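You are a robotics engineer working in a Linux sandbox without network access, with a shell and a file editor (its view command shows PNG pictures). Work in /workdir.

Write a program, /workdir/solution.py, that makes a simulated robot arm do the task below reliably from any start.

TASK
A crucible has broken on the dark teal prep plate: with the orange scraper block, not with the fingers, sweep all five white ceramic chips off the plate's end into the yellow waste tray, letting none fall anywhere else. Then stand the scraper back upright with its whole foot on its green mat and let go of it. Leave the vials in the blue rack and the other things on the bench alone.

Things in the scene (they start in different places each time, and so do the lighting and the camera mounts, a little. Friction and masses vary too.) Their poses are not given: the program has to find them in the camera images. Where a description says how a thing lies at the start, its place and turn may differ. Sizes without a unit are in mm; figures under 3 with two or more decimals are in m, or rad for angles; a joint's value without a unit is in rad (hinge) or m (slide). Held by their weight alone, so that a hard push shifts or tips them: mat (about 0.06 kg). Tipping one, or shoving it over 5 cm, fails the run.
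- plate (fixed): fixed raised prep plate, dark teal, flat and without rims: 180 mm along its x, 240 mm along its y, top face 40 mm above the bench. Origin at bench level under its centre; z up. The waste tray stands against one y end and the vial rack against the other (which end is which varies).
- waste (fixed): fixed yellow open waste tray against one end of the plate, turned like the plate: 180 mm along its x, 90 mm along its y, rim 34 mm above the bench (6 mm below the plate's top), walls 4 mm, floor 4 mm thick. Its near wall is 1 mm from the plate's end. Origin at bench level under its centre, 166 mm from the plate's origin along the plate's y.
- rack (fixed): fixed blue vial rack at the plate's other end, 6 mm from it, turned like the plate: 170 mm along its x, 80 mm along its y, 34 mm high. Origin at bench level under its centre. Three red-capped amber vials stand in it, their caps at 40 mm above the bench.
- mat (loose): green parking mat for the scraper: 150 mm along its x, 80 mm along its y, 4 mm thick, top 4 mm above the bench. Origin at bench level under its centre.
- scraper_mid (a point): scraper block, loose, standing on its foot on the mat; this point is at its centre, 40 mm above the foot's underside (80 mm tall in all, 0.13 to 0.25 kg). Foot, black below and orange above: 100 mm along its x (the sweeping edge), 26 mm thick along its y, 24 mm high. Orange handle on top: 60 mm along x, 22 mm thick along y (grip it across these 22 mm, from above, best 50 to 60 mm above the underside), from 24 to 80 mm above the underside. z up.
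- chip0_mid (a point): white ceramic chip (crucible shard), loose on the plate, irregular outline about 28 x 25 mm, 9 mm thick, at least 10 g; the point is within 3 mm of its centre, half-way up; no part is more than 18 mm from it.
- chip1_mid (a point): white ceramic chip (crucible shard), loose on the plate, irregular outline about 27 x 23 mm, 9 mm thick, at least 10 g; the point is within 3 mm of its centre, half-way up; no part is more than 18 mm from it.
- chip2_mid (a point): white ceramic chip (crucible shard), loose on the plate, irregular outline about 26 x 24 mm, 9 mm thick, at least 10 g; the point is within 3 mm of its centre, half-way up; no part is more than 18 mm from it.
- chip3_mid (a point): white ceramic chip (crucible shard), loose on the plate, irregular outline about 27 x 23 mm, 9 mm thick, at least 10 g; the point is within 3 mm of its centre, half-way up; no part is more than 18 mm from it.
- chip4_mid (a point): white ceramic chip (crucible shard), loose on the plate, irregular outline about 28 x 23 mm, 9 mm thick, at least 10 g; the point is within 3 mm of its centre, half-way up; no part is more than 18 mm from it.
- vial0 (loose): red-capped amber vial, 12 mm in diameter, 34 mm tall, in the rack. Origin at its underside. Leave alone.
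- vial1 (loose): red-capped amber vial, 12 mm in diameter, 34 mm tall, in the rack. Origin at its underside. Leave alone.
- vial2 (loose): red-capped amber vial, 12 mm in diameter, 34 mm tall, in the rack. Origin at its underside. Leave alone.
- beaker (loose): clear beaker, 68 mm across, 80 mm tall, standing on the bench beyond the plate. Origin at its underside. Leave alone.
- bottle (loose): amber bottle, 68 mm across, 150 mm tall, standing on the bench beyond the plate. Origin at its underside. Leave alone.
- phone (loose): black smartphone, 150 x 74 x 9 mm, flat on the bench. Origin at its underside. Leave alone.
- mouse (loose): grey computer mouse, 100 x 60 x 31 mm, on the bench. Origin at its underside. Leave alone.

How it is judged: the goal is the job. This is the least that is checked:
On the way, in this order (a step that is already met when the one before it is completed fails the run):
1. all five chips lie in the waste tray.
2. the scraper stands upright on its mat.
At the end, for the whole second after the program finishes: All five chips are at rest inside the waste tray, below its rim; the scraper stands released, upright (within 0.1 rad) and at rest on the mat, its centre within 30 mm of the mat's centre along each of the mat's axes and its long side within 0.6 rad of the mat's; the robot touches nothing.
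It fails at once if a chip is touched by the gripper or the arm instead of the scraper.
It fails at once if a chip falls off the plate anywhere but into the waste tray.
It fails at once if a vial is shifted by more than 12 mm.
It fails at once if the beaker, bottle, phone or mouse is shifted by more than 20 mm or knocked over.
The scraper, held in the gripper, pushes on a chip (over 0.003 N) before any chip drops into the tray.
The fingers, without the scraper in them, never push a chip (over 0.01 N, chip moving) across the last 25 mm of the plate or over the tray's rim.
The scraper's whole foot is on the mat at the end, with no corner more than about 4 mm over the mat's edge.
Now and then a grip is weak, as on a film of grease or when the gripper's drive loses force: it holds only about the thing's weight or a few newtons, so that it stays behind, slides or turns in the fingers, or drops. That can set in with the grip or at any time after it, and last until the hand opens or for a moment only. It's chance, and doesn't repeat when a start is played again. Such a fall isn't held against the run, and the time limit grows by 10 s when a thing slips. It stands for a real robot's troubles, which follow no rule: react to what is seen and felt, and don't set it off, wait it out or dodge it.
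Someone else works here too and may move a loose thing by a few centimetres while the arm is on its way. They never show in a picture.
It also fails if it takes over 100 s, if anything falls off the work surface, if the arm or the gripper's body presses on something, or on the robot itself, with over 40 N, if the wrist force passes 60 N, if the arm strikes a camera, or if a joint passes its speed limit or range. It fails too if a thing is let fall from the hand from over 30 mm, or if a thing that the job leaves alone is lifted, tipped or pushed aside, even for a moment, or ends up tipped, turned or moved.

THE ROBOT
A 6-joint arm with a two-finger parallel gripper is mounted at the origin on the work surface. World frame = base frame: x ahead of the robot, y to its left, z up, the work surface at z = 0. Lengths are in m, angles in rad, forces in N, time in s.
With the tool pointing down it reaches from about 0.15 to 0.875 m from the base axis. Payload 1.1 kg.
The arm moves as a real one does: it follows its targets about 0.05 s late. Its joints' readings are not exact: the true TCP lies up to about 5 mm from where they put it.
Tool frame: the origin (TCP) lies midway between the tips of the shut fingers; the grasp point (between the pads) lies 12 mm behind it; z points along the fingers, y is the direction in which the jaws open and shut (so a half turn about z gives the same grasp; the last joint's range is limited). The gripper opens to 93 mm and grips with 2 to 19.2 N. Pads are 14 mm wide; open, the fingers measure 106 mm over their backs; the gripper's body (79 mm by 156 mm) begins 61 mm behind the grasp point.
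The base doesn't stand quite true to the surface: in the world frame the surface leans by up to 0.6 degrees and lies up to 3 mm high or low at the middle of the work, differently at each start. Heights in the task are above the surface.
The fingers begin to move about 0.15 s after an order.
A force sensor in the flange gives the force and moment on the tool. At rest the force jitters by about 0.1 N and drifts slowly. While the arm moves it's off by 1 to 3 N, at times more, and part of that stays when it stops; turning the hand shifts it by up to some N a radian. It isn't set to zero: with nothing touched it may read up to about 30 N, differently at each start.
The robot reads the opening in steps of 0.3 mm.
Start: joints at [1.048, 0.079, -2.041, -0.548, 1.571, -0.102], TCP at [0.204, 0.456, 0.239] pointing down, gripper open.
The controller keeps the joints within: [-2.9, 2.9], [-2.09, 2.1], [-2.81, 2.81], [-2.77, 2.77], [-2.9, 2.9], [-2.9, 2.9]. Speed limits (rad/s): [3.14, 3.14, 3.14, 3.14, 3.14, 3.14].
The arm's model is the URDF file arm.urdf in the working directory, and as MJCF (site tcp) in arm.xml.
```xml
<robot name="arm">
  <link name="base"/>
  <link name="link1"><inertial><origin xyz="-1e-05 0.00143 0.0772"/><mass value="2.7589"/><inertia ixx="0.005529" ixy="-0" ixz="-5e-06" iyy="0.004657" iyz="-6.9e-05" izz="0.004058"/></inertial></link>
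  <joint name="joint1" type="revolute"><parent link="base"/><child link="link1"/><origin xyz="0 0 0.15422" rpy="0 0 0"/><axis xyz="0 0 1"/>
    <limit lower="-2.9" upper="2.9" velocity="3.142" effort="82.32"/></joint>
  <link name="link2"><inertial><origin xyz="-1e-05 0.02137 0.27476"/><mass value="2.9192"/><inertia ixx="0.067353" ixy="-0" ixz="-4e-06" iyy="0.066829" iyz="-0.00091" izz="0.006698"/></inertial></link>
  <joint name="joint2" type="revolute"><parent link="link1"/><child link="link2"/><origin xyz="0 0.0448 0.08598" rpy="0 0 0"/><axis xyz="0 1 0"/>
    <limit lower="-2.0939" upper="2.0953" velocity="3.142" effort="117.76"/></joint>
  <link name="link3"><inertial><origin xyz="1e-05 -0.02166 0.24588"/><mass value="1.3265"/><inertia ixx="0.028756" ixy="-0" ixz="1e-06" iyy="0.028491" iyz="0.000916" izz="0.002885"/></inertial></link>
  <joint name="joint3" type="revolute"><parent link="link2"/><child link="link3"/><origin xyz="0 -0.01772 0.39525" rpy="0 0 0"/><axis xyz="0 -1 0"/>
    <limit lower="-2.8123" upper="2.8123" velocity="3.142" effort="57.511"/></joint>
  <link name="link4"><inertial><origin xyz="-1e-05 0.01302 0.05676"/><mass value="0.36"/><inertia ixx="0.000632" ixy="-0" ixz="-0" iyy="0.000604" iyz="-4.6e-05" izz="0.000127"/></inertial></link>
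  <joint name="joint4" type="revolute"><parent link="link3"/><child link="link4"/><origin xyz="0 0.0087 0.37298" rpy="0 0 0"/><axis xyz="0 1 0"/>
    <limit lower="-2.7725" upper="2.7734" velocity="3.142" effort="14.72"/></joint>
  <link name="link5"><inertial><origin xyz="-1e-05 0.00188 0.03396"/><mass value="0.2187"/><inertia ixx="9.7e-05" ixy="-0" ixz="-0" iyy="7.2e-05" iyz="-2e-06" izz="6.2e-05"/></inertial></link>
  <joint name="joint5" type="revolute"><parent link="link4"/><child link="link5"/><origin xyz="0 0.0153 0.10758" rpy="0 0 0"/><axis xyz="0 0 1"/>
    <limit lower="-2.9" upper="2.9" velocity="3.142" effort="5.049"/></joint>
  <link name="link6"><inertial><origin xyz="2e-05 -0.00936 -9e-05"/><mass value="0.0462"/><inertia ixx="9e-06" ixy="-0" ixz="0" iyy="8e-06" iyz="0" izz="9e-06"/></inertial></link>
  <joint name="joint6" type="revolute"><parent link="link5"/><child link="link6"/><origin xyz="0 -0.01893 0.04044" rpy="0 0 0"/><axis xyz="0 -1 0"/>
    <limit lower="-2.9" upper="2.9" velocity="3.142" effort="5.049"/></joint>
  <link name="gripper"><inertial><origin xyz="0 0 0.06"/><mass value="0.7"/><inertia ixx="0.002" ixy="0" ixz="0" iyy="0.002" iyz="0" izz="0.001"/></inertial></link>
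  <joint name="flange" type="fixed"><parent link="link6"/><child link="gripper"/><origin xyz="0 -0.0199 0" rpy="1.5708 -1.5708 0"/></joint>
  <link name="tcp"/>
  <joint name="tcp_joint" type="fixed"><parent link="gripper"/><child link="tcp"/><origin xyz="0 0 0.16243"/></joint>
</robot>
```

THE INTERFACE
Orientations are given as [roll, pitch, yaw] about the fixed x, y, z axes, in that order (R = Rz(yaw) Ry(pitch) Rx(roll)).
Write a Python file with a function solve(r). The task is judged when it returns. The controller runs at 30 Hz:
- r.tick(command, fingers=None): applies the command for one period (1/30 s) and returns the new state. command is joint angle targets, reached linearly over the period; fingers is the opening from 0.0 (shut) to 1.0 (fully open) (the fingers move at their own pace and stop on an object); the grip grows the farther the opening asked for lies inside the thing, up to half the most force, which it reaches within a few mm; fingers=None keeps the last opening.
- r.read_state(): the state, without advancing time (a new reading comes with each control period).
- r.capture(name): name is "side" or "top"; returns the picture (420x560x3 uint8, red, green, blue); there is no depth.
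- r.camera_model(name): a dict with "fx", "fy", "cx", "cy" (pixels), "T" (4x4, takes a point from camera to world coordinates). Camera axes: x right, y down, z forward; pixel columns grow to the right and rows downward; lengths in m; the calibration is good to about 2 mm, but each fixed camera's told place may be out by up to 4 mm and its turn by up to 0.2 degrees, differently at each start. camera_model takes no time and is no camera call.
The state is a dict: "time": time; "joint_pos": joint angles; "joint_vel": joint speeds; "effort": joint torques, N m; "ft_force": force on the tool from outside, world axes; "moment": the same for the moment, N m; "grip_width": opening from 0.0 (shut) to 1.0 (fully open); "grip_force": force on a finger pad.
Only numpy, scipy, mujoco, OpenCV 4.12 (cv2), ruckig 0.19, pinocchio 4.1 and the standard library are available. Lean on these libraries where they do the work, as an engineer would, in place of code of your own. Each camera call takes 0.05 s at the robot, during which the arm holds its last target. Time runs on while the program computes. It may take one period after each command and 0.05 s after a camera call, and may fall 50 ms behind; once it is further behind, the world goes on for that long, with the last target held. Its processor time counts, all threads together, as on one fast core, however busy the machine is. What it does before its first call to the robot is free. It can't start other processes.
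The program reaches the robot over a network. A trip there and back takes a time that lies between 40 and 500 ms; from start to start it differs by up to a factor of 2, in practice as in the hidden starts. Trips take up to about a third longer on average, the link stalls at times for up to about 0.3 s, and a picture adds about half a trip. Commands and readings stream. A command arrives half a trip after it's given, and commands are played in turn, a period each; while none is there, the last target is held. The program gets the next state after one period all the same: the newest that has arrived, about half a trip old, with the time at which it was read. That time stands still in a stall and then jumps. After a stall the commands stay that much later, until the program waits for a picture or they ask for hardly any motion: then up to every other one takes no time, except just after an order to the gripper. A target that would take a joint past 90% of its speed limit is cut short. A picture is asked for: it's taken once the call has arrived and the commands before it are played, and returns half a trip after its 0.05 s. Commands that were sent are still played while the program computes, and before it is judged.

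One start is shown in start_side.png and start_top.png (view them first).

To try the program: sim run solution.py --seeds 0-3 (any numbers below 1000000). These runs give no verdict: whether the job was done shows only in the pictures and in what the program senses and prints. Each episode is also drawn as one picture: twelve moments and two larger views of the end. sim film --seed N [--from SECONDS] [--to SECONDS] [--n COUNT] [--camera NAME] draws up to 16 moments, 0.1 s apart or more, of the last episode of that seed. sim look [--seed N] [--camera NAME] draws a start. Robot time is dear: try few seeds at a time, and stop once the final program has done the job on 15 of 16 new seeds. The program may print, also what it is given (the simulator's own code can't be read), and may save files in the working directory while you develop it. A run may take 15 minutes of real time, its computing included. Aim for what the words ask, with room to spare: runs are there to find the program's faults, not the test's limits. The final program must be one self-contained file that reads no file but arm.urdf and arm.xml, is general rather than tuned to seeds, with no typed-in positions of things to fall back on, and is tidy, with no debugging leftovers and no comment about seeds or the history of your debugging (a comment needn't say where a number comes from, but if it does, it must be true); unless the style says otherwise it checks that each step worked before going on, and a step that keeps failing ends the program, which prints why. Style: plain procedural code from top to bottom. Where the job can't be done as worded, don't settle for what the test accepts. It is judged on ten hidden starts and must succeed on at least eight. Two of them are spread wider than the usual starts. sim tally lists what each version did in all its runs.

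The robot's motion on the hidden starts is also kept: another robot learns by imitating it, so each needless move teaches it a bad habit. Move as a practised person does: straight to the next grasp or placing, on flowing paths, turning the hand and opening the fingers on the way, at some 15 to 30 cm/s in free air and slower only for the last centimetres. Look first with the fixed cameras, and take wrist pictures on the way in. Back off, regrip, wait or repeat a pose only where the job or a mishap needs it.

View /workdir/start_side.png

View /workdir/start_top.png

```bash
cd /workdir; ls -la; cat arm.xml; sim --help; sim run --help; nproc
```

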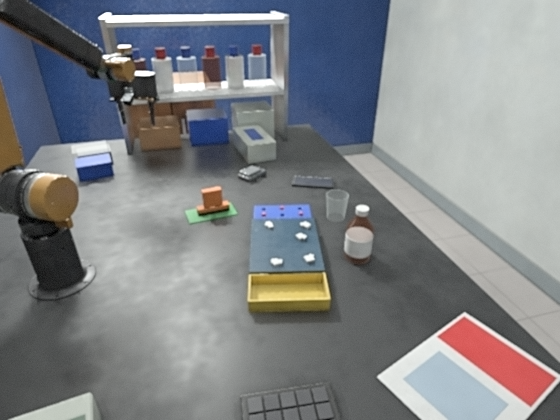

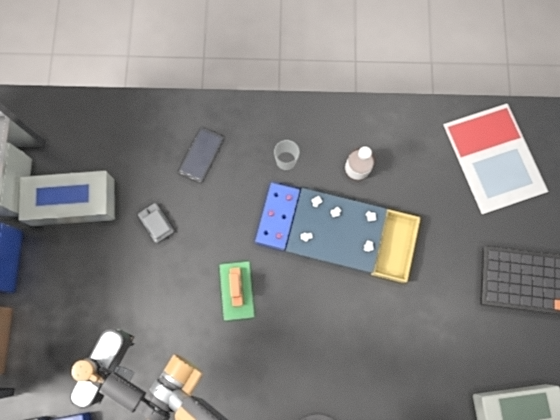

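```text
total 612
drwxr-xr-x  3 agent agent   4096 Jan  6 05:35 .
drwxr-xr-x 23 root  root    4096 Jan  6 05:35 ..
-rw-r--r--  1 agent agent   3030 Jan  1  1970 arm.urdf
-rw-r--r--  1 agent agent   2072 Jan  1  1970 arm.xml
drwxr-xr-x  2 agent agent   4096 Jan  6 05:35 pics
-rw-r--r--  1 agent agent 313702 Jan  1  1970 start_side.png
-rw-r--r--  1 agent agent 288670 Jan  1  1970 start_top.png
<mujoco model="arm">
  <compiler angle="radian" eulerseq="XYZ"/>
  <worldbody>
    <body name="link1" pos="0 0 0.15422" euler="0 0 0">
      <joint name="joint1" axis="0 0 1" range="-2.9 2.9" armature="1.62"/>
      <inertial pos="-1e-05 0.00143 0.0772" mass="2.7589" fullinertia="0.005529 0.004657 0.004058 -0 -5e-06 -6.9e-05"/>
      <body name="link2" pos="0 0.0448 0.08598" euler="0 0 0">
        <joint name="joint2" axis="0 1 0" range="-2.0939 2.0953" armature="2.55"/>
        <inertial pos="-1e-05 0.02137 0.27476" mass="2.9192" fullinertia="0.067353 0.066829 0.006698 -0 -4e-06 -0.00091"/>
        <body name="link3" pos="0 -0.01772 0.39525" euler="0 0 0">
          <joint name="joint3" axis="0 -1 0" range="-2.8123 2.8123" armature="0.555"/>
          <inertial pos="1e-05 -0.02166 0.24588" mass="1.3265" fullinertia="0.028756 0.028491 0.002885 -0 1e-06 0.000916"/>
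          <body name="link4" pos="0 0.0087 0.37298" euler="0 0 0">
            <joint name="joint4" axis="0 1 0" range="-2.7725 2.7734" armature="0.103"/>
            <inertial pos="-1e-05 0.01302 0.05676" mass="0.36" fullinertia="0.000632 0.000604 0.000127 -0 -0 -4.6e-05"/>
            <body name="link5" pos="0 0.0153 0.10758" euler="0 0 0">
              <joint name="joint5" axis="0 0 1" range="-2.9 2.9" armature="0.015"/>
              <inertial pos="-1e-05 0.00188 0.03396" mass="0.2187" fullinertia="9.7e-05 7.2e-05 6.2e-05 -0 -0 -2e-06"/>
              <body name="link6" pos="0 -0.01893 0.04044" euler="0 0 0">
                <joint name="joint6" axis="0 -1 0" range="-2.9 2.9" armature="0.00905"/>
                <inertial pos="2e-05 -0.00936 -9e-05" mass="0.0462" fullinertia="9e-06 8e-06 9e-06 -0 0 0"/>
                <body name="gripper" pos="0 -0.0199 0" euler="1.5708 -1.5708 0">
                  <inertial pos="0 0 0.060" mass="0.7" diaginertia="0.002 0.002 0.001"/>
                  <site name="tcp" pos="0 0 0.16243"/>
                </body>
              </body>
            </body>
          </body>
        </body>
      </body>
    </body>
  </worldbody>
</mujoco>usage: sim [-h] {run,look,film,tally} ...

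positional arguments:
  {run,look,film,tally}

options:
  -h, --help            show this help message and exit
usage: sim run [-h] [--seeds SEEDS] [--film] program

positional arguments:
  program

options:
  -h, --help     show this help message and exit
  --seeds SEEDS
  --film
4
```

```bash
cd /workdir; sim look --help; sim film --help; for s in 0 1 2 3 4 5; do sim look --seed $s; done; ls pics; python -c "import mujoco,cv2,ruckig,pinocchio,matplotlib; print('ok')"
```

```text
usage: sim look [-h] [--seed SEED] [--camera CAMERA]

options:
  -h, --help       show this help message and exit
  --seed SEED
  --camera CAMERA
usage: sim film [-h] [--seed SEED] [--from START] [--to STOP] [--n N]
                [--camera CAMERA]

options:
  -h, --help       show this help message and exit
  --seed SEED
  --from START
  --to STOP
  --n N
  --camera CAMERA
picture: /workdir/pics/look_1.png
picture: /workdir/pics/look_2.png
picture: /workdir/pics/look_3.png
picture: /workdir/pics/look_4.png
picture: /workdir/pics/look_5.png
picture: /workdir/pics/look_6.png
look_1.png
look_2.png
look_3.png
look_4.png
look_5.png
look_6.png
Traceback (most recent call last):
  File "<string>", line 1, in <module>
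    import mujoco,cv2,ruckig,pinocchio,matplotlib; print('ok')
    ^^^^^^^^^^^^^^^^^^^^^^^^^^^^^^^^^^^^^^^^^^^^^
ModuleNotFoundError: No module named 'matplotlib'
```

```bash
cd /workdir; for s in 6 7 8 9 10 11; do sim look --seed $s; done; python -c "
import cv2,numpy as np
ims=[cv2.imread(f'pics/look_{i}.png') for i in range(1,13)]
print(ims[0].shape)
cv2.imwrite('m1.png',np.vstack([np.hstack(ims[0:2]),np.hstack(ims[2:4]),np.hstack(ims[4:6])]))
cv2.imwrite('m2.png',np.vstack([np.hstack(ims[6:8]),np.hstack(ims[8:10]),np.hstack(ims[10:12])]))
"
```

View /workdir/m1.png

View /workdir/m2.png

```text
picture: /workdir/pics/look_7.png
picture: /workdir/pics/look_8.png
picture: /workdir/pics/look_9.png
picture: /workdir/pics/look_10.png
picture: /workdir/pics/look_11.png
picture: /workdir/pics/look_12.png
(420, 560, 3)
```

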